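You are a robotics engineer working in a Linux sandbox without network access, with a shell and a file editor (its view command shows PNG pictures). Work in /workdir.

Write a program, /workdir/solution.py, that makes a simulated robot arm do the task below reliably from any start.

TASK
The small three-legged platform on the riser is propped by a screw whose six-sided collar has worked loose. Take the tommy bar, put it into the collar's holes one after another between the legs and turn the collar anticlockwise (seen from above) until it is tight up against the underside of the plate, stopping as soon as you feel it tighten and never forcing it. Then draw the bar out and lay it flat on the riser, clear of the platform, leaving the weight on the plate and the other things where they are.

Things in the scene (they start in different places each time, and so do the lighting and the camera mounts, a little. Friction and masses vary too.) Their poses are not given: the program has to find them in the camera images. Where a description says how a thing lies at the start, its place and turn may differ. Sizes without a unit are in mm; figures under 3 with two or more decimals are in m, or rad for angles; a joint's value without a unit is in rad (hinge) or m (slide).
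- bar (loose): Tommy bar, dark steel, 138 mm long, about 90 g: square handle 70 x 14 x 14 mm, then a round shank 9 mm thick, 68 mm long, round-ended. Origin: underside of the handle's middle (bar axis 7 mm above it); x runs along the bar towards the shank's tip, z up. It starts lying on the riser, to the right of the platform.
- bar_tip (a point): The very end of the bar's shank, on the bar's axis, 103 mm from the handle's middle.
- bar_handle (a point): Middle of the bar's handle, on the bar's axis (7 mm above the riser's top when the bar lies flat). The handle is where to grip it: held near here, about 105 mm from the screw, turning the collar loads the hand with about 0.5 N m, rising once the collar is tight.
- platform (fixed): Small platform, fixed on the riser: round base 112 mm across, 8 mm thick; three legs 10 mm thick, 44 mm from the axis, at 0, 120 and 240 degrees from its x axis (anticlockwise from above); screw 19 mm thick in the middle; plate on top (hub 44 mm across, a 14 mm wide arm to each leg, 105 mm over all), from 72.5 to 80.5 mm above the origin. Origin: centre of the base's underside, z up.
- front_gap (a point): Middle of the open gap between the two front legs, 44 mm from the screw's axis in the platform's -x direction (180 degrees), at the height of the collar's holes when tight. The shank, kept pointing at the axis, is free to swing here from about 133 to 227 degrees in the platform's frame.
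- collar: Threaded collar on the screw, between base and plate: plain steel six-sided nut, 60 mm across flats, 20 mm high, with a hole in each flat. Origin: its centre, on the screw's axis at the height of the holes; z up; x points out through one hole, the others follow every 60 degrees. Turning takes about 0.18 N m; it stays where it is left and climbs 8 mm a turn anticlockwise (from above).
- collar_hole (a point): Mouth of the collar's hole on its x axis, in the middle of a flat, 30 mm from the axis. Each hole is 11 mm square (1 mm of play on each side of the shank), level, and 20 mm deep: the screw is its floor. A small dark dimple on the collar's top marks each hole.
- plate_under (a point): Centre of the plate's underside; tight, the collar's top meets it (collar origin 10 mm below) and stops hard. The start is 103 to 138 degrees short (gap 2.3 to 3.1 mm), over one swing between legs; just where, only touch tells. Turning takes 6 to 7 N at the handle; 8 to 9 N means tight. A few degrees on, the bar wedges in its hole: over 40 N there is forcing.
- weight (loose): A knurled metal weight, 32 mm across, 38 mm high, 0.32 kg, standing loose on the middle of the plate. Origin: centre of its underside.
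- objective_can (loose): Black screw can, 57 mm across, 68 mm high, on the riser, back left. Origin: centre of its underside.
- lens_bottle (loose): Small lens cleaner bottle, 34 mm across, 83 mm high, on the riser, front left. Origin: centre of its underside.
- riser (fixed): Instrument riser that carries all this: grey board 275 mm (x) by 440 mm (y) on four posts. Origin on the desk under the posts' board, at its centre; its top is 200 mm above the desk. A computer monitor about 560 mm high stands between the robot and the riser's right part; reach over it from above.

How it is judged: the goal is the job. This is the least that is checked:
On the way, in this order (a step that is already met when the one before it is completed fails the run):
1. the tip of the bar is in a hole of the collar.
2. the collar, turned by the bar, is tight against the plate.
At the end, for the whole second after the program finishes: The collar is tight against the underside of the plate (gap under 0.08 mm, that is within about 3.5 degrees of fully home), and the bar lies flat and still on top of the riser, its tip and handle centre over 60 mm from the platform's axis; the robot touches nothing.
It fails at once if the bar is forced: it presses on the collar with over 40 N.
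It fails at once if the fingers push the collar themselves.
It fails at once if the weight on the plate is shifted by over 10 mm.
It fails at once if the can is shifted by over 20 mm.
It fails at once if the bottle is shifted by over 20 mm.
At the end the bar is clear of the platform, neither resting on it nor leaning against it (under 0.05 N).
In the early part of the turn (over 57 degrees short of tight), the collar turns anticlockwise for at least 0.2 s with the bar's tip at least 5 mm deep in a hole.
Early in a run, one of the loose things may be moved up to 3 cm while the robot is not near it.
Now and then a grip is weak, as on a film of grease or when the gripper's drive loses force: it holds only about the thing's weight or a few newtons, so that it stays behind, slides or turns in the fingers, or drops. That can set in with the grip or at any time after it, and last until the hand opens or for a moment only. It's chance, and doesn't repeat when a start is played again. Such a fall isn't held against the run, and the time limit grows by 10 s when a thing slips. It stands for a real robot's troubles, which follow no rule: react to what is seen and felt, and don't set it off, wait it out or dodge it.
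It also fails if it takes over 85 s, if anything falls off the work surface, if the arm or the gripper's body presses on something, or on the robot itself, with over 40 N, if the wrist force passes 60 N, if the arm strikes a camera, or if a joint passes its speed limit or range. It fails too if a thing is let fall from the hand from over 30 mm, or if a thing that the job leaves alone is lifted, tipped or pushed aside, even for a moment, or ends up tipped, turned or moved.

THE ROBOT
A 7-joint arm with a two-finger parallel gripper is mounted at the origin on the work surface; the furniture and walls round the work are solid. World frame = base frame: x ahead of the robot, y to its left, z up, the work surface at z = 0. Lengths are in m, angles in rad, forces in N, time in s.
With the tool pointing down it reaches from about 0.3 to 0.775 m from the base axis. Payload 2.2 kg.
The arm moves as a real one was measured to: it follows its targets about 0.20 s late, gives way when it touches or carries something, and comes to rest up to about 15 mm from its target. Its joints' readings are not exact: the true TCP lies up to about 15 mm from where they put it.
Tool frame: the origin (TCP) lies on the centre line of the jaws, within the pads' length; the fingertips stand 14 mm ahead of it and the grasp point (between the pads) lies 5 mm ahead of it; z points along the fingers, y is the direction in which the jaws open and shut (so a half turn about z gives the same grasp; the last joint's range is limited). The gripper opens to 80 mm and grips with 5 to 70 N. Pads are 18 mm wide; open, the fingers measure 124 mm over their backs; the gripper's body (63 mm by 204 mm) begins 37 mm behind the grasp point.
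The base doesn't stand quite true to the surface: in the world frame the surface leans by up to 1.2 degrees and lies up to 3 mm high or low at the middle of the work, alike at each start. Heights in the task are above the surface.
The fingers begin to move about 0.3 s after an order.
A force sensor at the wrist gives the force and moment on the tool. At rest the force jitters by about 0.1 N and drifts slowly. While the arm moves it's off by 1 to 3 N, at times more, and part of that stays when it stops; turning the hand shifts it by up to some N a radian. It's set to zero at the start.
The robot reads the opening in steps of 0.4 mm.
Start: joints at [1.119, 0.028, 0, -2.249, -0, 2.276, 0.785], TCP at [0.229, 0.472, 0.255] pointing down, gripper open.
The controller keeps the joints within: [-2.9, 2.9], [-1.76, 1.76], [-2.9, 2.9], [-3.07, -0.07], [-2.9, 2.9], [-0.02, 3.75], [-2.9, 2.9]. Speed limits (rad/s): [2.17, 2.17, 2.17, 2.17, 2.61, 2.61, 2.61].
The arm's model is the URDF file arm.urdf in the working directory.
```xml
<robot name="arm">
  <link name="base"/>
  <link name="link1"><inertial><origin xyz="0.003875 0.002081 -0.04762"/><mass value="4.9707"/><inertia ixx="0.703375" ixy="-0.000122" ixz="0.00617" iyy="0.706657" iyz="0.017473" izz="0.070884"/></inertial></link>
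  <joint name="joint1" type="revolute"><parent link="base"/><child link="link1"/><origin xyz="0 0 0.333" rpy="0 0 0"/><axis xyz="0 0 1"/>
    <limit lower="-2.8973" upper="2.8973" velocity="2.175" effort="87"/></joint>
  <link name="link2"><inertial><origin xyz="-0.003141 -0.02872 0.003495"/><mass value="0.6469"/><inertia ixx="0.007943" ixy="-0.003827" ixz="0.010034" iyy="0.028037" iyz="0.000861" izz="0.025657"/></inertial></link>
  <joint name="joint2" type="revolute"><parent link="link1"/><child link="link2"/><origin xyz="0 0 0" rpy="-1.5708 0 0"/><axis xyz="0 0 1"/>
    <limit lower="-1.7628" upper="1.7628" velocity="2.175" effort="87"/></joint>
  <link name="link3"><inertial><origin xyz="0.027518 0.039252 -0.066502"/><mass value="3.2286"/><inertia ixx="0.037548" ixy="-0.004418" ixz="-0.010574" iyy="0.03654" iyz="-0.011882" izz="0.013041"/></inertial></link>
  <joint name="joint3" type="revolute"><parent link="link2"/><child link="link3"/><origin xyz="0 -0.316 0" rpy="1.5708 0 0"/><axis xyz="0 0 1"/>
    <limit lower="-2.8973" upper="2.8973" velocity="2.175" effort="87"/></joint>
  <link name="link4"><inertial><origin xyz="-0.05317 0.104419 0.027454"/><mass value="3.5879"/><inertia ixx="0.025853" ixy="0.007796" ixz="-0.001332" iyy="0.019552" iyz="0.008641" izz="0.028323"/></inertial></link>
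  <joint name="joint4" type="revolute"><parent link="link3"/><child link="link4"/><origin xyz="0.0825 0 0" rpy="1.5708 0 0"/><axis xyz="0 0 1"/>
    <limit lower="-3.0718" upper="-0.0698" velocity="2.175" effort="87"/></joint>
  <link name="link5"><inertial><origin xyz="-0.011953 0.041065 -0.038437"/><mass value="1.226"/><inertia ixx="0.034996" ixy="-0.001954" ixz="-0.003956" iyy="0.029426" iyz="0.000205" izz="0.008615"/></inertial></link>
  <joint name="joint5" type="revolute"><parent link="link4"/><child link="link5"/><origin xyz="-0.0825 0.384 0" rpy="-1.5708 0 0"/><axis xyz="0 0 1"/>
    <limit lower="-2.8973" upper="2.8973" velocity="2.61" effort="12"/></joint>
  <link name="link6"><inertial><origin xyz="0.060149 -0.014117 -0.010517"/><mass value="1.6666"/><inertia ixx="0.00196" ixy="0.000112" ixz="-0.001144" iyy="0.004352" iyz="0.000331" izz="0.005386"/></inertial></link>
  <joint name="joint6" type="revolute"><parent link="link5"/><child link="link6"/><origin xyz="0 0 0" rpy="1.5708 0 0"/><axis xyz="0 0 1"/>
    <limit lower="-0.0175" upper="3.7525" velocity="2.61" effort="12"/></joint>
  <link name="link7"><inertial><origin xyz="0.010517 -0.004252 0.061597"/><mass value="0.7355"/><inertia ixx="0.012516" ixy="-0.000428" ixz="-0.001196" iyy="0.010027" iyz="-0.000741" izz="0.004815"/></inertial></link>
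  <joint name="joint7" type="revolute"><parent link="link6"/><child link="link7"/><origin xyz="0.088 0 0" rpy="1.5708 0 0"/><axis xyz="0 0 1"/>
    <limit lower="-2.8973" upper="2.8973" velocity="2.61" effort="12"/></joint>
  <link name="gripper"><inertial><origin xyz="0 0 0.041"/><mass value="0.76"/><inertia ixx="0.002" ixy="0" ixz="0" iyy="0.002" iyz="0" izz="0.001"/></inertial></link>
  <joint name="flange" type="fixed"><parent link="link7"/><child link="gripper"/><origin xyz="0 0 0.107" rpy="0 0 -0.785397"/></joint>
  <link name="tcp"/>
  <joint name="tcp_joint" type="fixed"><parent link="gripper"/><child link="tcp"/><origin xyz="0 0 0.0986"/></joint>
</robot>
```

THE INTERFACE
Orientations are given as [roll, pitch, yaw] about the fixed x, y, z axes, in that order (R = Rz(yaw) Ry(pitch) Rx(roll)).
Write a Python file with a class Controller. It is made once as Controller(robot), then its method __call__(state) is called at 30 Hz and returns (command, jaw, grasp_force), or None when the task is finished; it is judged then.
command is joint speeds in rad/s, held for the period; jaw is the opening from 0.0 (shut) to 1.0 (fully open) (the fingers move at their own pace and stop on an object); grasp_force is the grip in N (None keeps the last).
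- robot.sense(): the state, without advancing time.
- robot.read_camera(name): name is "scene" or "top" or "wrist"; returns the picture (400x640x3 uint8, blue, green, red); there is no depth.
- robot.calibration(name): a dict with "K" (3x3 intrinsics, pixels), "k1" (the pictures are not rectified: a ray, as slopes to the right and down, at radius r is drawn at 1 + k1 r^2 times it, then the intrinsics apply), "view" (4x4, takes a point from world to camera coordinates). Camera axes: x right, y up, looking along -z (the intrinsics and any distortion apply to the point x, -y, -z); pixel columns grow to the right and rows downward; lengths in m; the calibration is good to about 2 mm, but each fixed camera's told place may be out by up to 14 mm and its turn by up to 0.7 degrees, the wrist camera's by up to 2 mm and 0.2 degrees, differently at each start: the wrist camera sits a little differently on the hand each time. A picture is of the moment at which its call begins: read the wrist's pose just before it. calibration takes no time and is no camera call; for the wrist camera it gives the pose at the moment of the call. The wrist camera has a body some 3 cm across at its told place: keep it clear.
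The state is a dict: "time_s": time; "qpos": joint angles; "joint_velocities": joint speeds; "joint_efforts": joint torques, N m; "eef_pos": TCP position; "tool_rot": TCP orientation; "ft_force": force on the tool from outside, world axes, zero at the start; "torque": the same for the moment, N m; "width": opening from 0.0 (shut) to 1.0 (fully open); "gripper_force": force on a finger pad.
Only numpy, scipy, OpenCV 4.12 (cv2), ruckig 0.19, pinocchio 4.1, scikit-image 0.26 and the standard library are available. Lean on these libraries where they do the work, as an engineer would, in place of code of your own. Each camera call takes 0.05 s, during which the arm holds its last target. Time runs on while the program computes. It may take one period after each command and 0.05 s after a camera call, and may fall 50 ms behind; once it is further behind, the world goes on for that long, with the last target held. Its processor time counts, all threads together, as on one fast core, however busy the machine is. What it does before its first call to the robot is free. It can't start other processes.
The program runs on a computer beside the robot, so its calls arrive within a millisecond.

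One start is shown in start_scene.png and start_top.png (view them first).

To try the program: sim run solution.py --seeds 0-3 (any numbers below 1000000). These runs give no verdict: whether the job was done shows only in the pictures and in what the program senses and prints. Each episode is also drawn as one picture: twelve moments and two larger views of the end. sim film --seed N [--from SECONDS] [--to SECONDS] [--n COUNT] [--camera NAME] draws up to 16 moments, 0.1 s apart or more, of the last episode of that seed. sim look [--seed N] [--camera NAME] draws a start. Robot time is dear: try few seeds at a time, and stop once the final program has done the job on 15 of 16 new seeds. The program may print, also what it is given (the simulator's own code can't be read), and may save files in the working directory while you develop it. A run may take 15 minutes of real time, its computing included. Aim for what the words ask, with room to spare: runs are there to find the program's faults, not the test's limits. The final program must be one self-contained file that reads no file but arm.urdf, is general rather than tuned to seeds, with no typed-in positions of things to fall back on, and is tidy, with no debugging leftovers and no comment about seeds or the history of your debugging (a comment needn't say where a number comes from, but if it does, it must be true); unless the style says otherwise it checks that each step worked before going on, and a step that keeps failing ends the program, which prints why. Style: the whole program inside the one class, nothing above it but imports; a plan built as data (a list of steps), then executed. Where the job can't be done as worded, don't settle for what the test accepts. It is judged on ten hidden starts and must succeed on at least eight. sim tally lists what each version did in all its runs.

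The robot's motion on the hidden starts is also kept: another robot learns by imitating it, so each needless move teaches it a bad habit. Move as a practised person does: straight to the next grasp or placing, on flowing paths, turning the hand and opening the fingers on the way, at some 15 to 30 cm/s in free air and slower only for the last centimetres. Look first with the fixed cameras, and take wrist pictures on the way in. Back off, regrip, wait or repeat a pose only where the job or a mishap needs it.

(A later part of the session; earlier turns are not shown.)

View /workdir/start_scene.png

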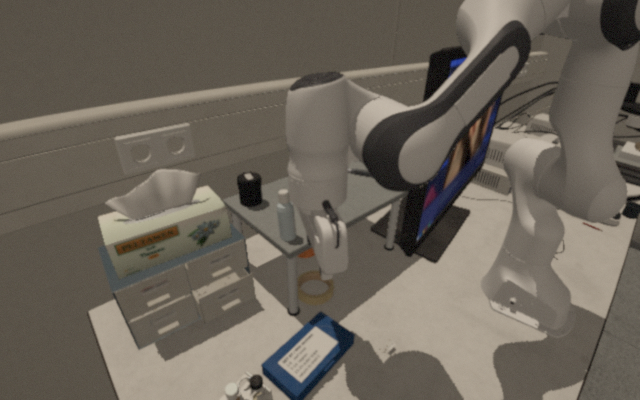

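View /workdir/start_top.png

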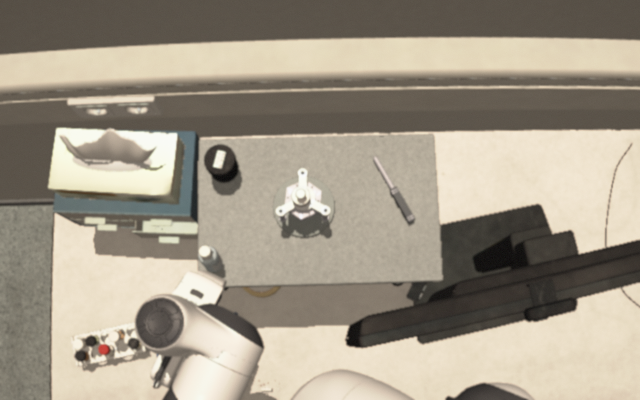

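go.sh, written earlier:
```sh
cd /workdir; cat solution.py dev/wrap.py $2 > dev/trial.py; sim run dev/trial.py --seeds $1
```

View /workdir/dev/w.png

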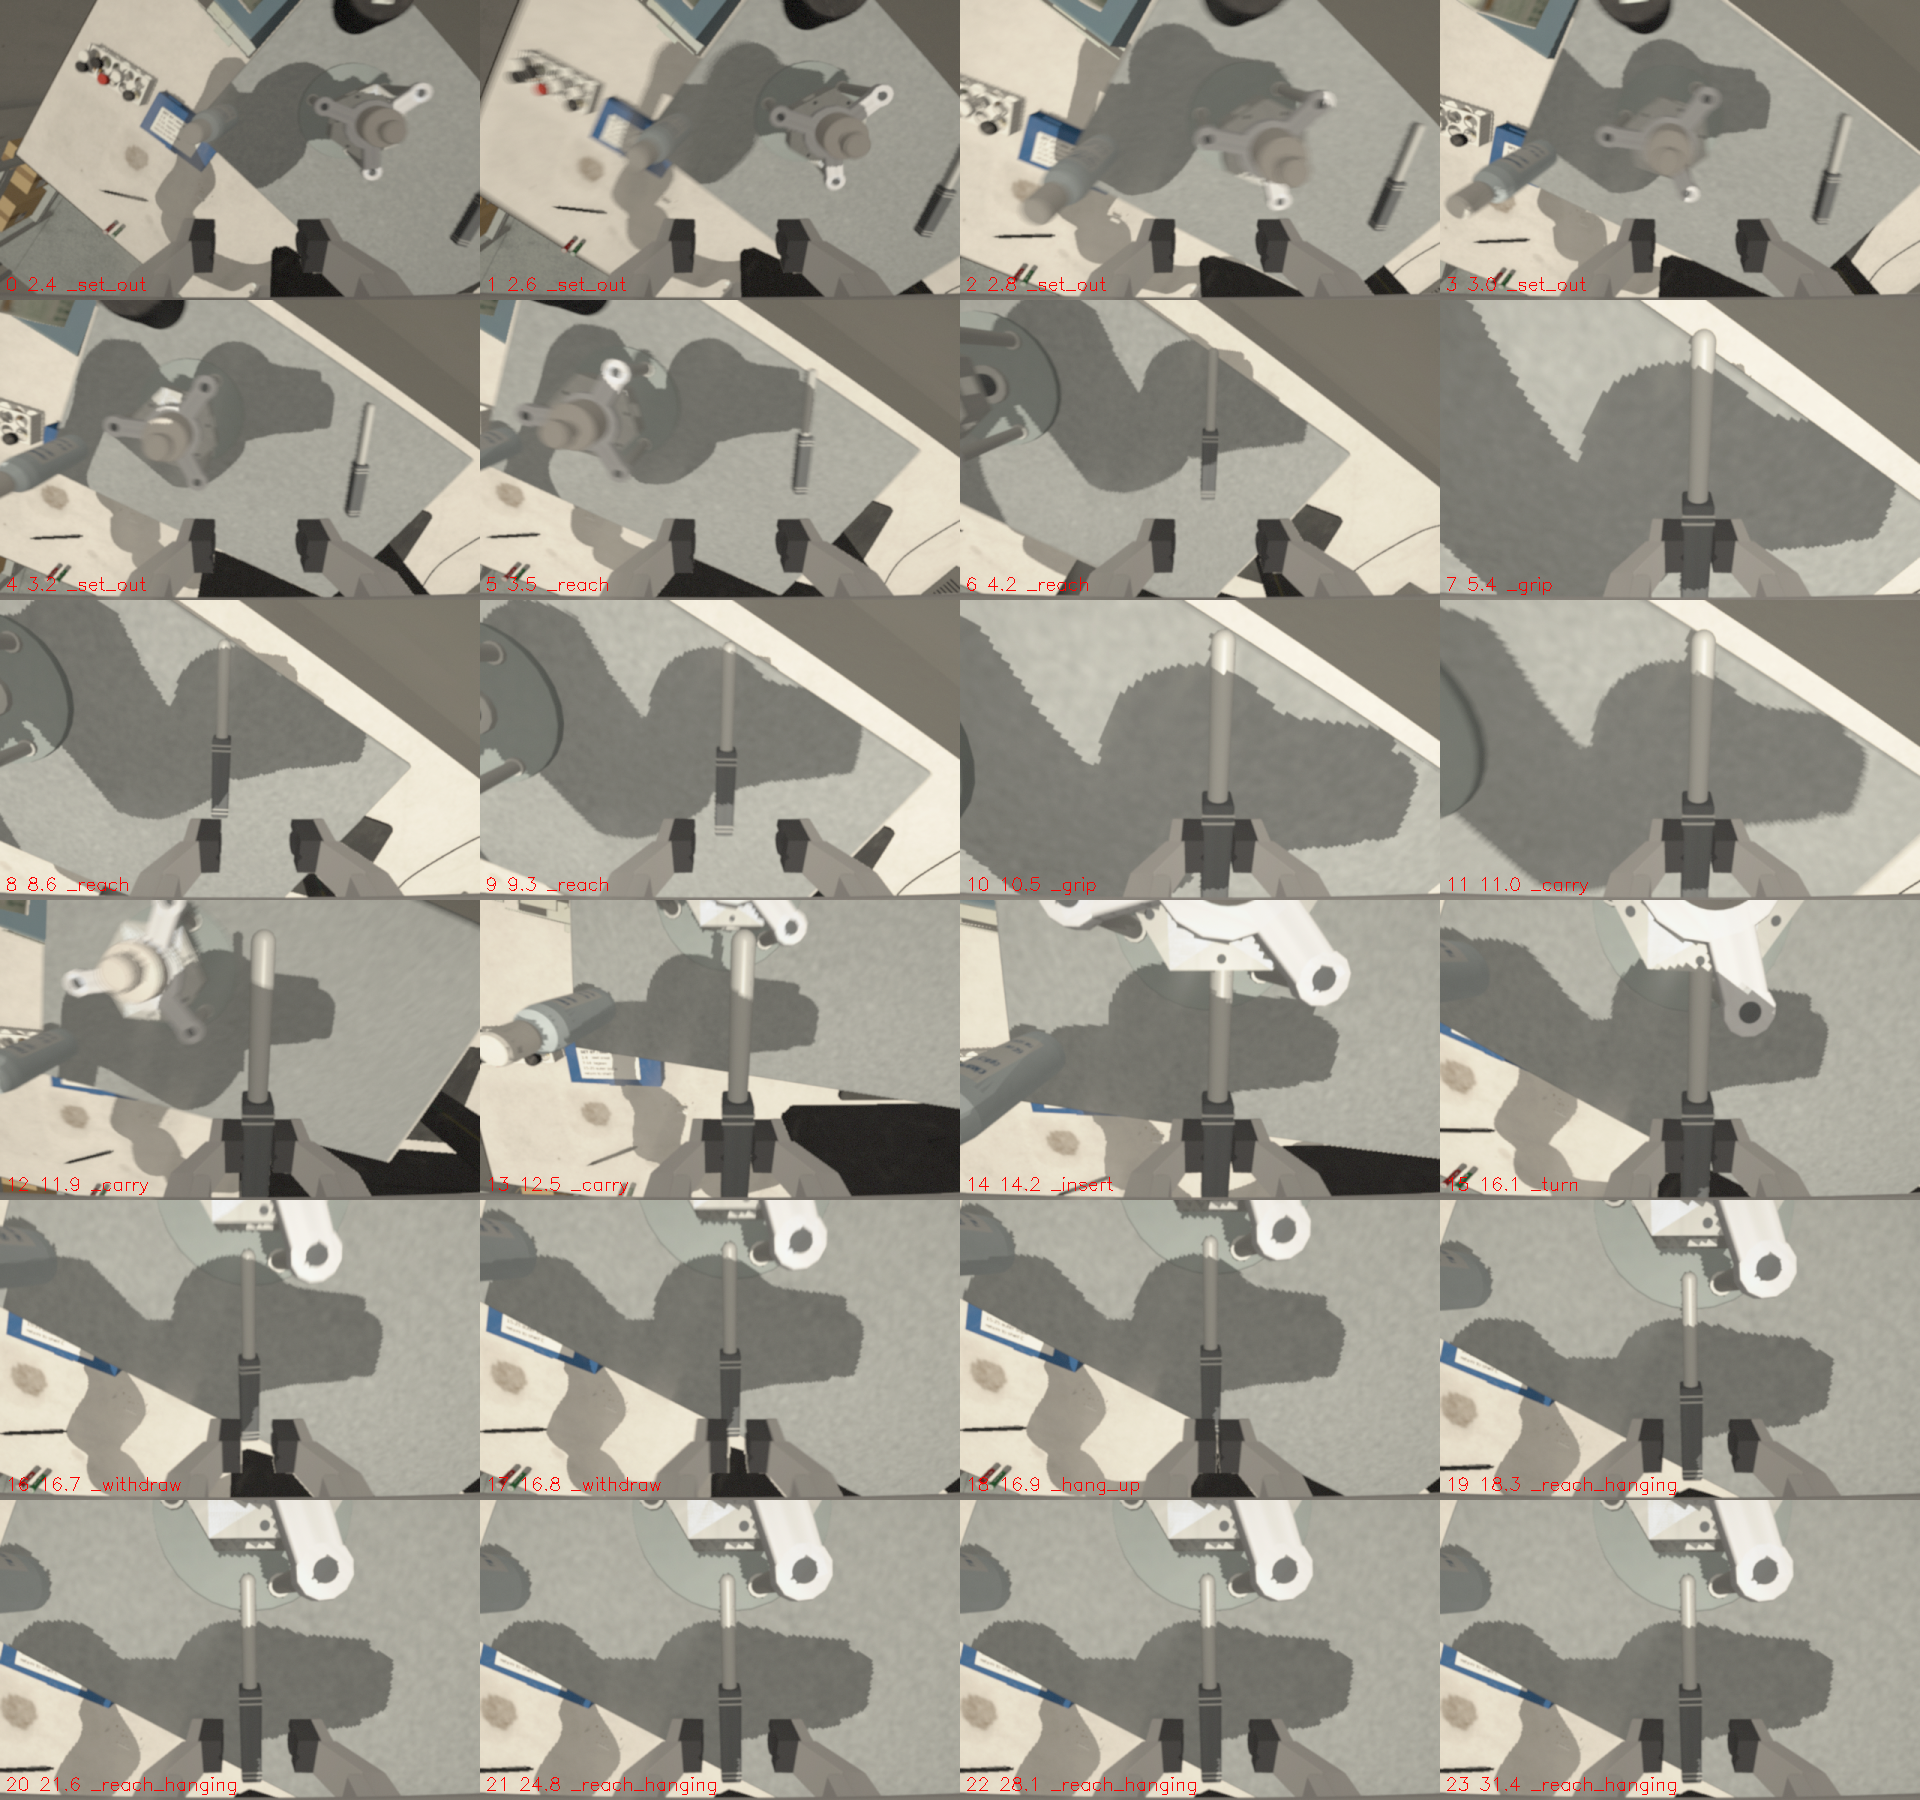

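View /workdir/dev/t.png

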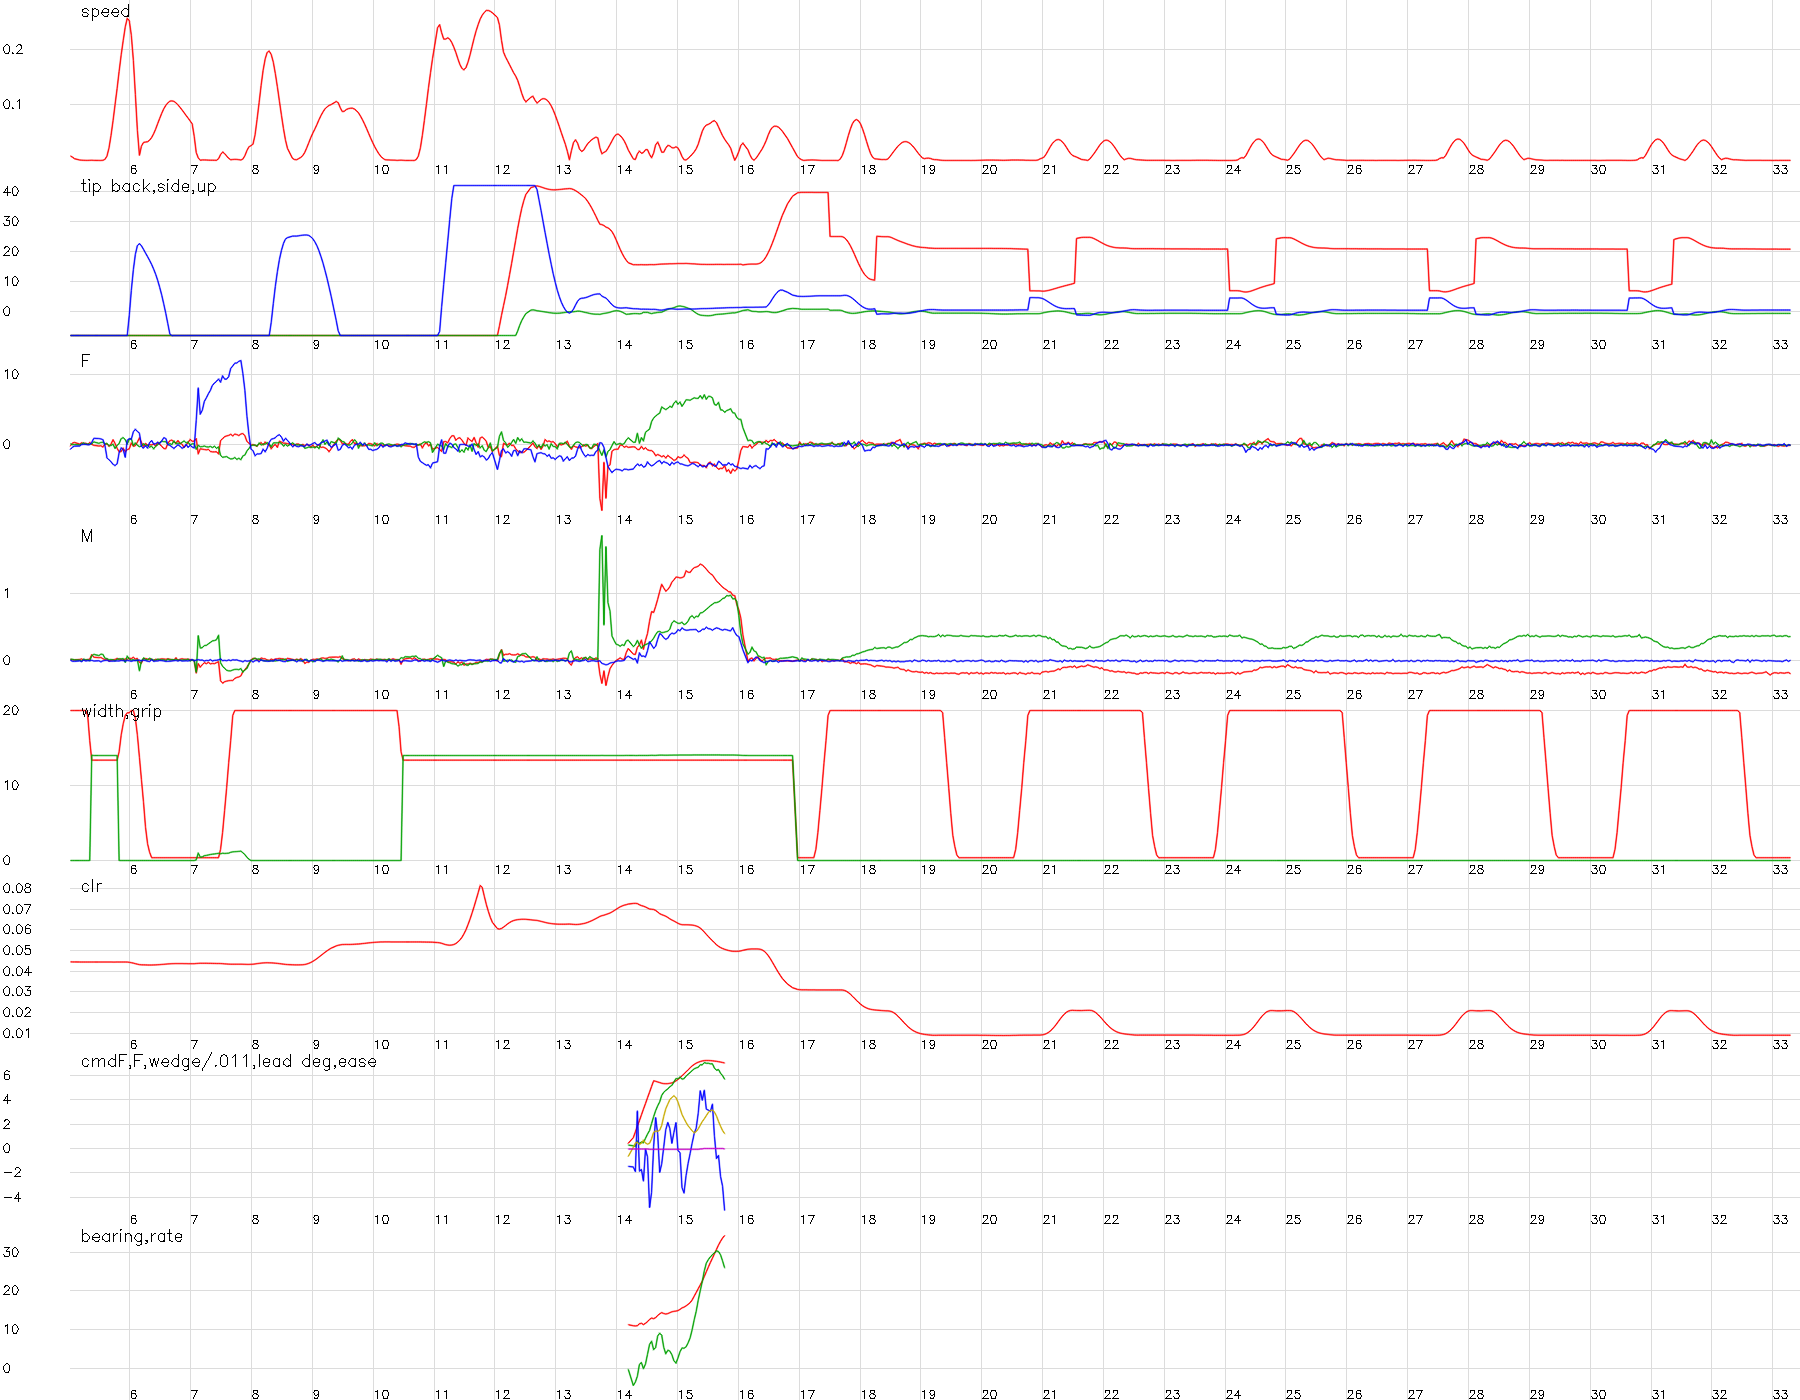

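```bash
cd /workdir && cat > dev/e7.py <<'E'
from dev.ed import Ed
e=Ed()
e.between("        if self.grip_width is None or self.state","    def _until",'''        watched = self.holding and not self.slipping
        if not watched or self.state["gripper_force"] > 0.5 * self.GRIP_FORCE:
            self.firm_at = self.now
        if self.holding and self.width < self.EMPTY:
            self.holding = False
            raise self.Slip("the bar has left the fingers")
        if watched and abs(self.width - self.grip_width) > 0.0014:
            raise self.Slip("the fingers have lost their hold on the handle")
        if self.now > self.firm_at + 0.25:
            raise self.Slip("the grip has gone weak")

''')
e.rep("    CARRY_HEIGHT =","    EMPTY = 0.011\n    CARRY_HEIGHT =")
e.rep("self.opening, self.grip_force, self.grip_width = 0.08, self.GRIP_FORCE, None","self.opening, self.grip_force, self.holding, self.slipping = 0.08, self.GRIP_FORCE, False, False")
e.rep("        if shift is None or self.width < 0.011:","        if shift is None or self.width < self.EMPTY:")
e.rep("        self.grip_width = self.width\n","        self.grip_width, self.holding, self.slipping = self.width, True, False\n")
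e.rep('''            if self.now > ordered + 1.3:
''','''            if self.width < self.EMPTY:
                raise self.Mishap("the fingers have closed on nothing")
            if self.now > ordered + 1.3:
''')
e.rep("self.grip_width, self.grip_force = None, self.LIGHT_GRIP","self.slipping, self.grip_force = True, self.LIGHT_GRIP")
e.rep("self.grip_width, self.opening, self.touching = None, opening, False","self.opening, self.holding, self.touching = opening, False, False")
e.rep("self.opening, self.grip_width, ordered = max(self.opening, 0.032), None, self.now","self.opening, self.holding, ordered = max(self.opening, 0.032), False, self.now")
e.rep('''        if self.width < 0.011:
            return
''','')
e.between("            x = least_squares(lambda x: pixels","    def _reach_hanging",'''            fit = least_squares(lambda x: pixels(x) - seen, x, x_scale=[0.001, 0.02, 0.02], max_nfev=6)
            x = fit.x
        return x if np.abs(fit.fun).max() < 3 and 0.01 < x[0] < 0.025 and -0.1 < x[1] < 0.45 else None

''')
e.between("        slip, holding = isinstance","    def _execute",'''        slip = isinstance(mishap, self.Slip)
        if step in (self._set_out, self._hover):
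            return "unseen"
        if self.hole is not None and not self.holding:
            return "left in the hole"
        if self.hole is not None:
            return "slipped in the hole" if slip else "missed"
        if self.holding:
            return "slipped in the hand"
        return "weak at once" if step == self._grip and slip else "lost"

''')
e.rep('''                if isinstance(mishap, self.Slip):
                    self.grip_width = None
''','''                self.slipping |= isinstance(mishap, self.Slip)
''')
e.save()
E
python -m dev.e7; grep -n "grip_width\|0\.011" solution.py; cat > dev/a28.py <<'E'
from dev.a11 import *
import solution
ls=solution.least_squares
def L(*a,**k): r=ls(*a,**k);print('   ',r.x,r.fun);return r
solution.least_squares=L
for n,i,h in ((9,19,31),(9,20,31),(8,14,-5),(7,14,-5.6)):
    c,W,log=mk(n);p=W[i];c.goal=p['goal'];c.hole=np.radians(h);c.turned=.3;print(n,c._see_hanging(p['v']))
    if n==9:
        v=p['v'];f=c._find_bar(v,c._under_camera(v,c.axis[2]+.007),.13,np.radians(np.arange(0,180,6)));print(f[0]-c.axis,f[1]);c.bar=None;print(c._see_bar(v,(f[0]-c.axis,f[1])),c.bar)
E
python -m dev.a28
```

```text
52:    EMPTY = 0.011
502:        if watched and abs(self.width - self.grip_width) > 0.0014:
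531:        halves = np.array([[0.0315, 0.102, 0.045], [0.011, opening / 2 + 0.022, 0.023], [0.016, 0.016, 0.016]])
783:        self.grip_width, self.holding, self.slipping = self.width, True, False
848:        if self._depth() < 0.011:
    [ 0.0087  0.2771 -0.0114] [ 5.0256  0.3288 -3.472  -0.2285]
    [ 0.0088  0.2759 -0.0109] [ 5.2236  0.3389 -3.6063 -0.2354]
9 None
[-0.121  -0.0725  0.007 ] 0.5235987755982987
True (array([-0.1202, -0.0732,  0.0038]), np.float64(0.572533230864912))
    [ 0.009   0.2763 -0.0103] [ 4.8493  0.2724 -3.3425 -0.1891]
    [ 0.009   0.2753 -0.0093] [ 5.04    0.2784 -3.472  -0.1932]
9 None
[-0.1194 -0.0752  0.007 ] 0.6283185307179586
True (array([-0.1202, -0.0732,  0.0038]), np.float64(0.5739837523307565))
    [0.0213 0.1702 0.0082] [ 1.3136  0.0745 -0.8013 -0.0467]
    [0.0213 0.1704 0.0079] [ 1.1874  0.0676 -0.7244 -0.0424]
8 [0.0213 0.1704 0.0079]
    [0.0167 0.2535 0.0022] [ 1.3688  0.0789 -0.8847 -0.0514]
    [0.0168 0.2514 0.0019] [ 1.3483  0.0778 -0.8702 -0.0506]
7 [0.0168 0.2514 0.0019]
```

```bash
cd /workdir && cat > dev/e8.py <<'E'
from dev.ed import Ed
e=Ed()
e.between("            middle = camera + scale","    def _see_bar(self",'''            ray = (front + rear) / 2 - camera
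            excess = camera[2] + scale * ray[2] - self.axis[2] - 2 * self.BAR_HALF
            if abs(excess) > 0.012:
                return None
            top = self.axis[2] + 2 * self.BAR_HALF + np.clip(excess / 2, -0.0007, 0.002)
            middle = camera + ray * (top - camera[2]) / ray[2] - [0, 0, self.BAR_HALF]
            heading = np.angle((front - rear) @ [1, 1j, 0])
        return middle - self.axis, heading

''')
e.rep('''        """The pose of a bar that lies flat within reach of this one, from the stripes on its handle, or None."""''','''        """The pose of a bar that lies flat within reach of this one, or None.

        It follows from the stripes on the handle, whose spacing also tells their distance from the camera.
        """''')
e.save()
E
python -m dev.e8; sed -i "s/,('_insert',-1)//" dev/hB.py; sh dev/go.sh 19 dev/hB.py && python -m dev.show 10 5 70
```

```text
seed 19: ran (23.82 s)
  peaks (forces smoothed over 0.04 s; joint_speed as a share of its limit): {'wrist_N': 7.69, 'joint_speed': 0.8}
  printed:
       see_bar 3.4 True [  38.1 -197.3    7.4] 33.4 room 123
       see_bar 4.1 True [  38.4 -197.4    7.1] 32.3 room 124
       >>> _carry 5.4
    carry: the fingers have lost their hold on the handle; recovering.
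    lay_down: the bar has left the fingers; recovering.
       see_bar 7.7 True [  39.4 -195.1    7.2] 32.1 room 123
       see_bar 8.1 True [  39.5 -195.1    7.2] 32.2 room 123
       see_bar 8.8 True [  39.5 -195.     7.1] 32.2 room 123
       >>> _turn 13.8
       >>> _withdraw 15.7
    withdraw: the bar has moved in the fingers; recovering.
    hang_up: the bar has left the fingers; recovering.
       hanging None
    reach_hanging: the bar does not hang in the hole; recovering.
       see_bar 18.9 False [  39.5 -195.     7.1] 32.2 room 123
       see_bar 20.5 False [  39.5 -195.     7.1] 32.2 room 123
       see_bar 22.5 False [  39.5 -195.     7.1] 32.2 room 123
    search: the bar is not to be found on the riser; giving up.
    0.0_survey(0) 0.1_set_out(0) 3.4_reach(0) 5.1_grip(0) 5.3_carry(0) 5.8_lay_down(0) 6.1_let_go(0) 6.7_search(0) 7.7_approach(0) 7.8_reach(0) 9.4_grip(0) 10.1_carry(0) 12.7_insert(0) 13.8_turn(-0) 15.7_withdraw(21) 16.4_hang_up(21) 16.6_let_go(21) 17.2_reach_hanging(21) 17.9_search(21) 22.5_search(21)
    shifts 10.5:0.02,0.00 11.6:0.01,0.15 12.1:-0.01,0.14 13.8:0.01,0.11 15.7:0.01,0.21 16.4:None 16.4:None 16.5:None
    collar 2.5:0[9.9,9.9,9.7] 2.8:10[] 3.0:10[] 3.2:10[] 10.5:10[] 11.6:10[] 12.1:10[0.1] 13.8:*10[-0.2] 15.7:*-29[-0.2,-0.2,-0.0] 16.4:*-29[] 16.4:*-29[] 16.5:*-29[]
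    hold [87.9 -0.3 10.5 -0.   0. ] cal [  0.3   0.7  -0.6   0.   -0.7   0.4  -0.2  -0.4  -0.5  -0.   -0.2  -0.8   0.   -1.   -0.1  -9.9 -16.    0.7 -10.8   6. ] [455.5 346.4 200.7]
    innov 2.3:3/105.7 2.5:3/1.6 2.8:3/4.8 3.0:3/6.1 3.2:3/1.2 11.6:2/2.8 12.1:1/1.0 13.8:1/0.6 15.7:1/2.5 16.4:1/1.4 16.4:1/1.3 16.5:1/1.0
    swing [  0.  -29.2  34.8] loose {'can': array([82., 78.]), 'bottle': array([-109.,  111.])} monitor [219.7 186.7] [  9.2 -99.6]
    saved 10
seed 19 drawn, picture: /workdir/pics/film_14_19.png
1 run
```

View /workdir/dev/w.png

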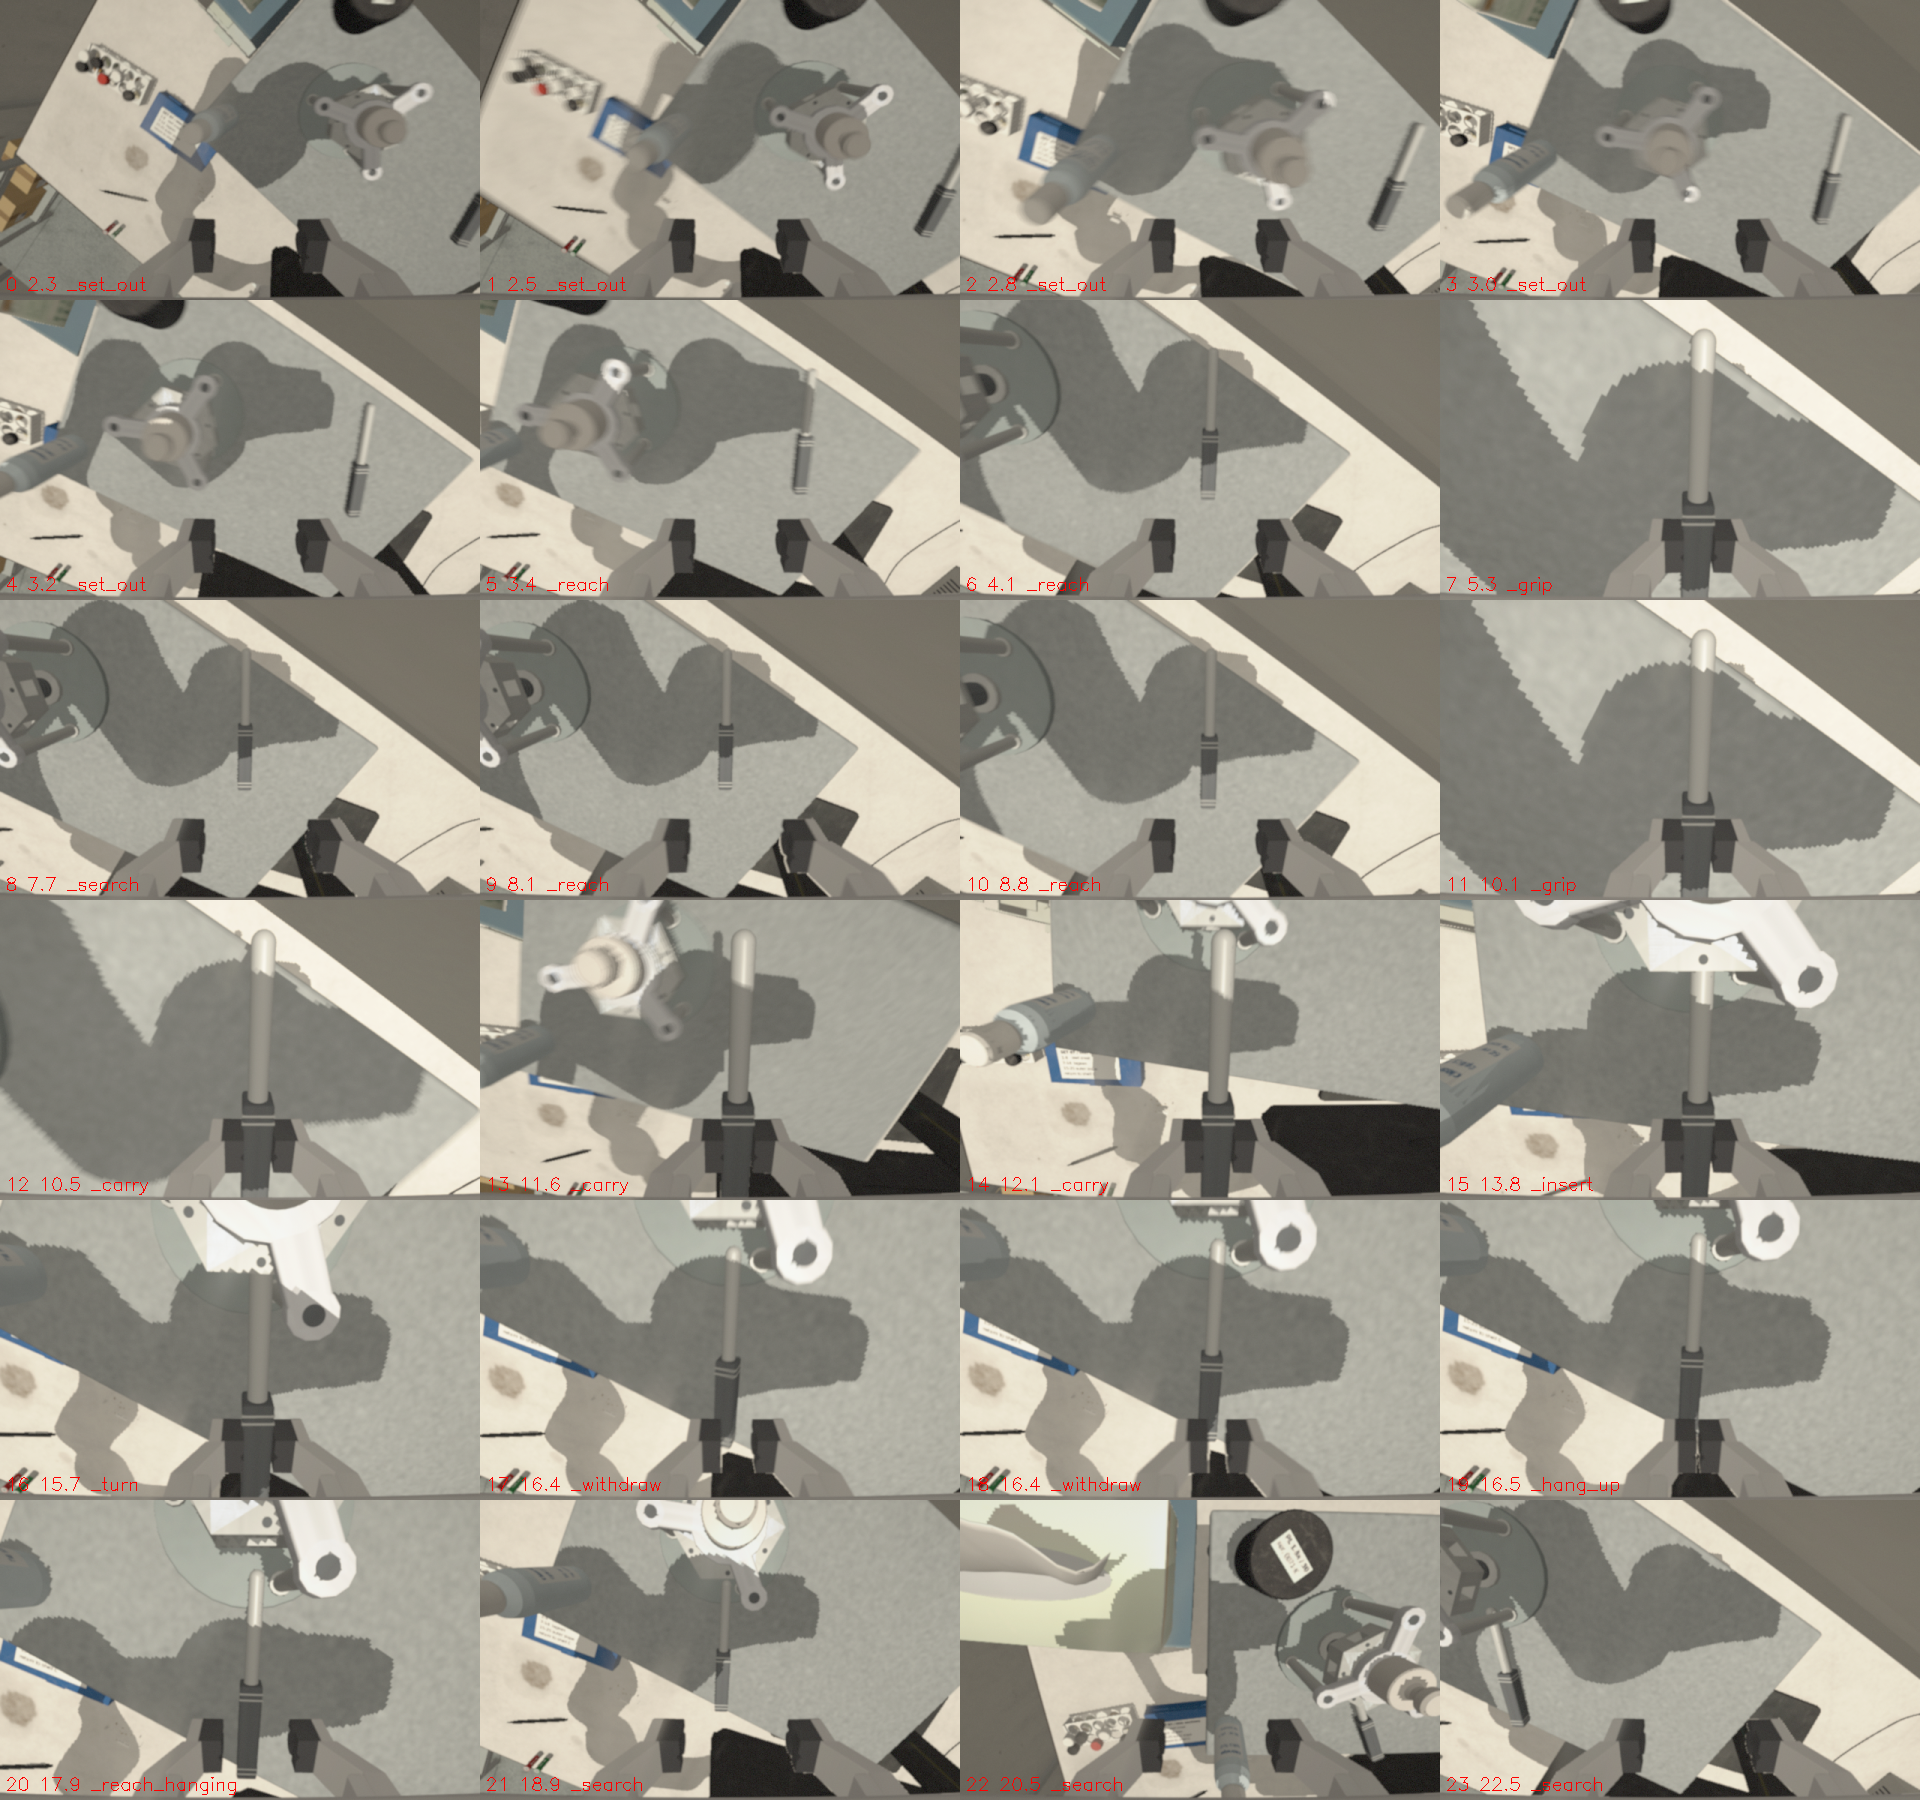

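```bash
cd /workdir && cat > dev/e9.py <<'E'
from dev.ed import Ed
e=Ed()
e.between("    def _see_bar(self","    def _reach(self",'''    def _see_bar(self, view, reach=0.045, turn=30):
        """Looks for the lying bar within reach and turn degrees of its last pose; tells whether it is found."""
        centre = self._raised(self.axis + self.bar[0], self.BAR_HALF)
        for heading in self.bar[1] + np.radians(sorted(range(-turn, turn + 1, 10), key=abs)):
            frame = self._tip_frame(centre, heading)
            shift = self._find_stripes(view, frame, 0, reach, reach)
            if shift is None:
                continue
            for end in (1, -1):
                middle = centre + frame.rotation @ (shift - [end * self.HANDLE_TO_STRIPES, 0, 0])
                pose = self._bar_by_stripes(view, middle, heading)
                if pose is not None:
                    self.bar = pose
                    return True
        return False

''')
e.rep("def _bar_by_stripes(self, view, middle, heading, reach):","def _bar_by_stripes(self, view, middle, heading):")
e.rep("lies flat within reach of this one","lies flat close to this one");e.rep("for reach in (reach, 0.004):","for reach in (0.012, 0.004):")
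e.between("    def _search(self):","    def _approach",'''    def _search(self):
        """Looks for the bar under the hand, and then round its first place."""
        self.opening, self.touching, self.hole = 0.05, False, None
        middle, heading = self.home or self.bar
        hold = self._hold_at(self.GRIP_AHEAD)
        end = self._move(0.9, aim=self._raised(self.goal["aim"]), pitch=0.0, hold=hold)
        for last in (False, True):
            yield from self._until(end + 0.1)
            view = yield from self._look()
            self.bar = self.state["eef_pos"] - self.axis, self.goal["heading"]
            if self._see_bar(view, 0.11, 80):
                return
            yield from self._tick()
            if not last:
                end = self._transfer(0.0, **self._over(self._raised(self.axis + middle), heading, hold))
        raise self.Impasse("the bar is not to be found on the riser")

''')
e.between("    def _find_bar(self","        def at(image",'''    def _find_bar(self, view, centre, half):
        """The bar lying level at the height of centre, as a dark strip that a thin line continues.

        Returns the middle of the handle and the heading of the shank, or None.
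        """
        step, best = 0.002, (0.3, None)

''')
e.rep("        for heading in headings:\n            image, seen","        for heading in np.radians(np.arange(0, 180, 5)):\n            image, seen")
e.rep("0.14, np.radians(np.arange(0, 180, 5)))","0.14)")
e.rep('''round the handle's front (end 1) or rear (-1), on its top face.

        The search reaches along and across from where a bar with its tip at that frame would have them.
''','''round the handle's front (end 1), rear (-1) or either (0).

        The search reaches along and across from where a bar with its tip at that frame would have them on its top
        face. Returns how far they are from there, or None.
''')
e.save()
e=Ed('dev/wrap.py');e.rep("def _see_bar(s,v,near=None):","def _see_bar(s,v,*a):");e.rep("Base._see_bar(s,v,near)","Base._see_bar(s,v,*a)");e.save()
E
python -m dev.e9; cat > dev/a29.py <<'E'
from dev.show import *
from solution import Controller
import time
np.set_printoptions(precision=1,suppress=True,linewidth=250)
rg=np.random.default_rng(0)
for n in range(1,11):
    log,pics,wm=load(n);c=Controller(None);c.wrist_mount=pin.SE3(wm[0] if isinstance(wm,tuple) else wm);c.top_axis=wm[1] if isinstance(wm,tuple) else np.zeros(3)
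    for i,p in enumerate([p for p in pics if p['name']=='wrist'][:24]):
        if p['step'] not in('_reach','_search','_check_end','_pick_up') or (p['step']=='_pick_up' and p['st']['width']<.3): continue
        c.cal=np.r_[p['cal'],.004][:20];c.state=p['st'];v=c.View(cv2.cvtColor(p['im'],6).astype(np.float32),p['c']['K'],p['c']['k1'],c._wrist_from_work(c.cal));o=[]
        for k in range(5):
            c.bar=p['bar'][0]+np.r_[rg.uniform(-.025,.025,2),0]*(k>0),p['bar'][1]+rg.uniform(-.4,.4)*(k>0);t=time.process_time()
            if p['step']=='_search': c.bar=p['st']['eef_pos']-c.axis,p['goal']['heading']+rg.uniform(-.4,.4)*(k>0);r=c._see_bar(v,.11,80)
            else: r=c._see_bar(v)
            o.append('%s %.1f %.0fms'%(c.bar[0]*1e3,np.degrees(c.bar[1]),1e3*(time.process_time()-t)) if r else 'NO')
        print(n,i,p['step'],*o)
E
python -m dev.a29
```

```text
1 4 _pick_up [ -49.9 -187.7    7.5] 15.9 6ms [ -49.9 -187.7    7.6] 15.9 11ms [ -49.9 -187.7    7.5] 15.9 5ms [ -49.9 -187.7    7.6] 15.9 11ms [ -49.9 -187.7    7.6] 15.9 5ms
1 5 _pick_up [ -50.2 -189.     8. ] 17.2 5ms [ -50.2 -189.     8. ] 17.1 12ms [ -50.2 -189.     8. ] 17.1 5ms [ -50.1 -189.     8.1] 17.2 8ms [ -50.2 -189.     8. ] 17.1 4ms
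1 19 _check_end [ -48.9 -189.7    7.5] 17.0 5ms [ -48.9 -189.7    7.5] 17.0 5ms [ -48.9 -189.7    7.5] 17.0 8ms [ -48.9 -189.7    7.5] 17.0 6ms [ -48.9 -189.7    7.5] 17.0 6ms
2 4 _pick_up [  22.3 -121.5    7.1] 24.0 6ms [  22.3 -121.4    7.1] 24.0 5ms [  22.3 -121.4    7.1] 24.0 10ms [  22.3 -121.4    7.1] 24.0 5ms [  22.3 -121.5    7.1] 24.0 9ms
2 5 _pick_up [  22.6 -122.3    7. ] 24.6 5ms [  22.6 -122.3    7. ] 24.6 4ms [  22.6 -122.3    7. ] 24.6 5ms [  22.6 -122.3    7. ] 24.6 10ms [  22.6 -122.3    7. ] 24.6 5ms
2 16 _check_end [  27.6 -142.8    6.8] 15.9 5ms [  27.6 -142.8    6.8] 15.9 4ms [  27.6 -142.8    6.8] 15.9 4ms [  27.6 -142.8    6.8] 15.9 4ms [  27.6 -142.8    6.8] 15.9 4ms
3 4 _pick_up [ -28.7 -108.     7.5] 25.7 6ms [ -28.7 -108.     7.5] 25.7 6ms [ -28.7 -108.     7.5] 25.7 7ms [ -28.7 -108.     7.6] 25.6 4ms [ -28.7 -108.     7.6] 25.7 4ms
3 5 _pick_up [ -28.7 -109.3    7.7] 24.7 4ms [ -28.6 -109.3    7.7] 24.7 4ms [ -28.6 -109.3    7.7] 24.7 9ms [ -28.6 -109.3    7.7] 24.7 6ms [ -28.6 -109.3    7.7] 24.7 10ms
3 19 _check_end [ -29.7 -110.7    7.2] 40.8 5ms [ -29.7 -110.7    7.2] 40.8 4ms [ -29.6 -110.8    7.2] 40.9 4ms [ -29.7 -110.7    7.2] 40.8 4ms [ -29.7 -110.7    7.2] 40.8 4ms
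3 20 _search [ -29.5 -110.8    7.3] 40.9 18ms [ -29.5 -110.8    7.3] 40.9 15ms [ -29.5 -110.8    7.3] 40.9 41ms [ -29.5 -110.8    7.3] 40.9 40ms [ -29.5 -110.8    7.3] 40.9 16ms
3 21 _pick_up [ -29.7 -110.9    7.4] 40.8 4ms [ -29.7 -110.9    7.4] 40.8 4ms [ -29.7 -110.9    7.4] 40.8 7ms [ -29.7 -110.9    7.4] 40.8 4ms [ -29.7 -110.9    7.4] 40.8 4ms
3 22 _pick_up [ -29.6 -110.9    7.6] 40.9 4ms [ -29.6 -110.9    7.6] 40.9 4ms [ -29.6 -110.9    7.6] 41.0 5ms [ -29.6 -110.9    7.6] 40.9 4ms [ -29.6 -110.9    7.6] 40.9 4ms
4 4 _pick_up [ -49.5 -256.2    7.7] 19.0 7ms [ -49.5 -256.2    7.7] 19.0 4ms [ -49.6 -256.2    7.6] 18.9 10ms [ -49.5 -256.2    7.7] 18.9 10ms [ -49.5 -256.2    7.7] 19.0 4ms
4 5 _pick_up [ -49.1 -257.1    7.1] 18.1 4ms [ -49.1 -257.1    7.1] 18.1 4ms [ -49.1 -257.1    7.1] 18.1 4ms [ -49.1 -257.1    7.1] 18.1 4ms [ -49.1 -257.2    7.1] 18.0 5ms
4 19 _check_end [ -48.9 -258.3    7.1] 17.7 4ms [ -48.9 -258.3    7.1] 17.7 6ms [ -48.9 -258.3    7.1] 17.7 9ms [ -48.9 -258.3    7.1] 17.7 4ms [ -48.9 -258.3    7.1] 17.7 4ms
5 4 _reach [ -28.3 -108.3    7.3] 24.7 5ms [ -28.2 -108.3    7.3] 24.6 5ms [ -28.3 -108.3    7.3] 24.7 5ms [ -28.2 -108.     7.6] 25.0 7ms [ -28.2 -108.1    7.6] 24.9 8ms
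5 5 _reach [ -28.2 -109.3    7.6] 24.6 4ms [ -28.2 -109.3    7.6] 24.6 4ms [ -28.2 -109.3    7.6] 24.6 4ms [ -28.3 -109.2    7.6] 24.4 4ms [ -28.2 -109.3    7.6] 24.6 4ms
5 19 _check_end [ -20.9 -123.9    7.1] 42.3 6ms [ -20.9 -123.9    7.1] 42.3 4ms [ -20.9 -123.9    7.1] 42.3 4ms [ -20.9 -123.9    7.1] 42.3 4ms [ -20.9 -123.9    7.1] 42.3 5ms
6 5 _reach [ -35.2 -135.9    8.6] 33.3 5ms [ -35.2 -135.9    8.6] 33.3 4ms [ -35.2 -135.9    8.6] 33.3 4ms [ -35.2 -135.9    8.5] 33.3 4ms [ -35.2 -135.9    8.6] 33.3 9ms
6 6 _reach [ -34.8 -134.6    7.7] 32.2 4ms [ -34.8 -134.6    7.7] 32.3 4ms [ -34.8 -134.6    7.7] 32.3 7ms [ -34.8 -134.6    7.7] 32.3 4ms [ -34.8 -134.6    7.7] 32.2 4ms
6 20 _check_end [ -33.5 -135.5    8.3] 37.9 5ms [ -33.5 -135.5    8.3] 37.9 4ms [ -33.5 -135.5    8.3] 37.9 5ms [ -33.5 -135.5    8.3] 37.9 5ms [ -33.5 -135.5    8.3] 37.9 7ms
7 5 _reach [  -4.2 -211.9    7. ] 31.4 5ms [  -4.2 -211.9    7. ] 31.4 5ms [  -4.2 -211.9    7. ] 31.4 5ms [  -4.2 -211.9    7. ] 31.4 4ms [  -4.2 -211.9    7. ] 31.4 5ms
7 6 _reach [  -4.  -212.5    6.9] 31.1 4ms [  -4.  -212.5    6.9] 31.1 8ms [  -4.  -212.5    6.9] 31.2 4ms [  -4.  -212.5    6.9] 31.1 4ms [  -4.  -212.5    6.9] 31.1 6ms
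7 16 _search NO NO NO NO NO
7 17 _search NO NO NO NO NO
8 5 _reach [  -4.2 -211.9    7. ] 31.4 5ms [  -4.2 -211.9    7. ] 31.4 4ms [  -4.2 -211.9    7. ] 31.4 4ms [  -4.2 -211.9    7. ] 31.4 6ms [  -4.2 -211.9    7. ] 31.4 5ms
8 6 _reach [  -4.  -212.5    6.9] 31.1 4ms [  -4.  -212.5    6.9] 31.1 6ms [  -4.  -212.5    6.9] 31.2 4ms [  -4.  -212.5    6.9] 31.1 4ms [  -4.  -212.5    6.9] 31.1 4ms
8 18 _reach [  -3.9 -213.2    6.7] 31.6 4ms [  -3.9 -213.2    6.7] 31.6 4ms [  -3.9 -213.2    6.7] 31.6 4ms [  -3.9 -213.2    6.7] 31.6 4ms [  -3.9 -213.2    6.7] 31.6 4ms
8 19 _reach [  -3.8 -212.9    7.1] 32.0 4ms [  -3.8 -212.9    7. ] 32.1 5ms [  -3.8 -212.9    7. ] 32.1 5ms [  -3.8 -212.9    7.1] 32.0 5ms [  -3.8 -212.9    7.1] 32.0 10ms
8 20 _reach [  -3.9 -213.1    6.8] 31.8 5ms [  -4.  -213.1    6.8] 31.8 4ms [  -3.9 -213.1    6.8] 31.8 4ms [  -3.9 -213.1    6.8] 31.8 8ms [  -3.9 -213.1    6.8] 31.8 4ms
9 5 _reach [  38.1 -197.4    7.4] 33.3 5ms [  38.1 -197.4    7.4] 33.4 4ms [  38.1 -197.4    7.5] 33.5 5ms [  38.1 -197.4    7.4] 33.3 5ms [  38.1 -197.4    7.4] 33.4 4ms
9 6 _reach [  38.3 -197.4    7.1] 32.0 4ms [  38.3 -197.4    7.1] 32.0 7ms [  38.3 -197.4    7.1] 32.0 4ms [  38.3 -197.4    7.1] 32.0 4ms [  38.2 -197.4    7.1] 32.0 4ms
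9 8 _reach [  30.  -177.     7.2] 29.6 4ms [  30.  -177.     7.2] 29.6 4ms [  30.  -177.     7.2] 29.6 4ms [  30.  -177.     7.2] 29.6 4ms [  30.  -177.     7.2] 29.6 6ms
9 9 _reach [  29.9 -176.6    7.1] 29.2 4ms [  29.9 -176.6    7.1] 29.2 6ms [  29.9 -176.6    7.1] 29.2 4ms [  29.9 -176.6    7.1] 29.2 5ms [  29.9 -176.6    7.1] 29.2 5ms
10 5 _reach [  38.1 -197.4    7.4] 33.3 5ms [  38.1 -197.3    7.4] 33.4 6ms [  38.2 -197.3    7.5] 33.4 4ms [  38.1 -197.4    7.4] 33.3 4ms [  38.1 -197.3    7.4] 33.4 4ms
10 6 _reach [  38.4 -197.4    7.1] 32.3 4ms [  38.4 -197.4    7.1] 32.3 9ms [  38.4 -197.4    7.1] 32.3 4ms [  38.4 -197.4    7.1] 32.3 4ms [  38.4 -197.4    7.1] 32.3 4ms
10 8 _search [  39.4 -195.1    7.1] 32.1 12ms [  39.5 -195.1    7.2] 32.1 13ms [  39.4 -195.1    7.2] 32.1 12ms [  39.4 -195.1    7.2] 32.1 12ms [  39.4 -195.1    7.2] 32.1 12ms
10 9 _reach [  39.5 -195.1    7.2] 32.2 5ms [  39.5 -195.1    7.2] 32.2 4ms [  39.5 -195.1    7.2] 32.2 4ms [  39.5 -195.1    7.2] 32.2 4ms [  39.5 -195.1    7.2] 32.2 4ms
10 10 _reach [  39.5 -195.     7.1] 32.2 4ms [  39.5 -195.     7.1] 32.2 4ms [  39.5 -195.     7.1] 32.2 7ms [  39.5 -195.     7.1] 32.2 4ms [  39.5 -195.     7.1] 32.2 4ms
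10 21 _search [-119.1  -68.8    6.3] 32.4 13ms [-119.1  -68.8    6.3] 32.3 35ms [-119.1  -68.8    6.3] 32.5 13ms [-119.1  -68.8    6.3] 32.5 14ms [-119.1  -68.8    6.3] 32.5 14ms
10 22 _search NO NO NO NO NO
10 23 _search NO NO NO NO NO
/workdir/solution.py:211: RuntimeWarning: divide by zero encountered in divide
  width = np.clip(found.max(axis=1) / np.median(found.max(axis=1)) - 0.35, 0, 0.2)
/workdir/solution.py:211: RuntimeWarning: invalid value encountered in divide
  width = np.clip(found.max(axis=1) / np.median(found.max(axis=1)) - 0.35, 0, 0.2)
```

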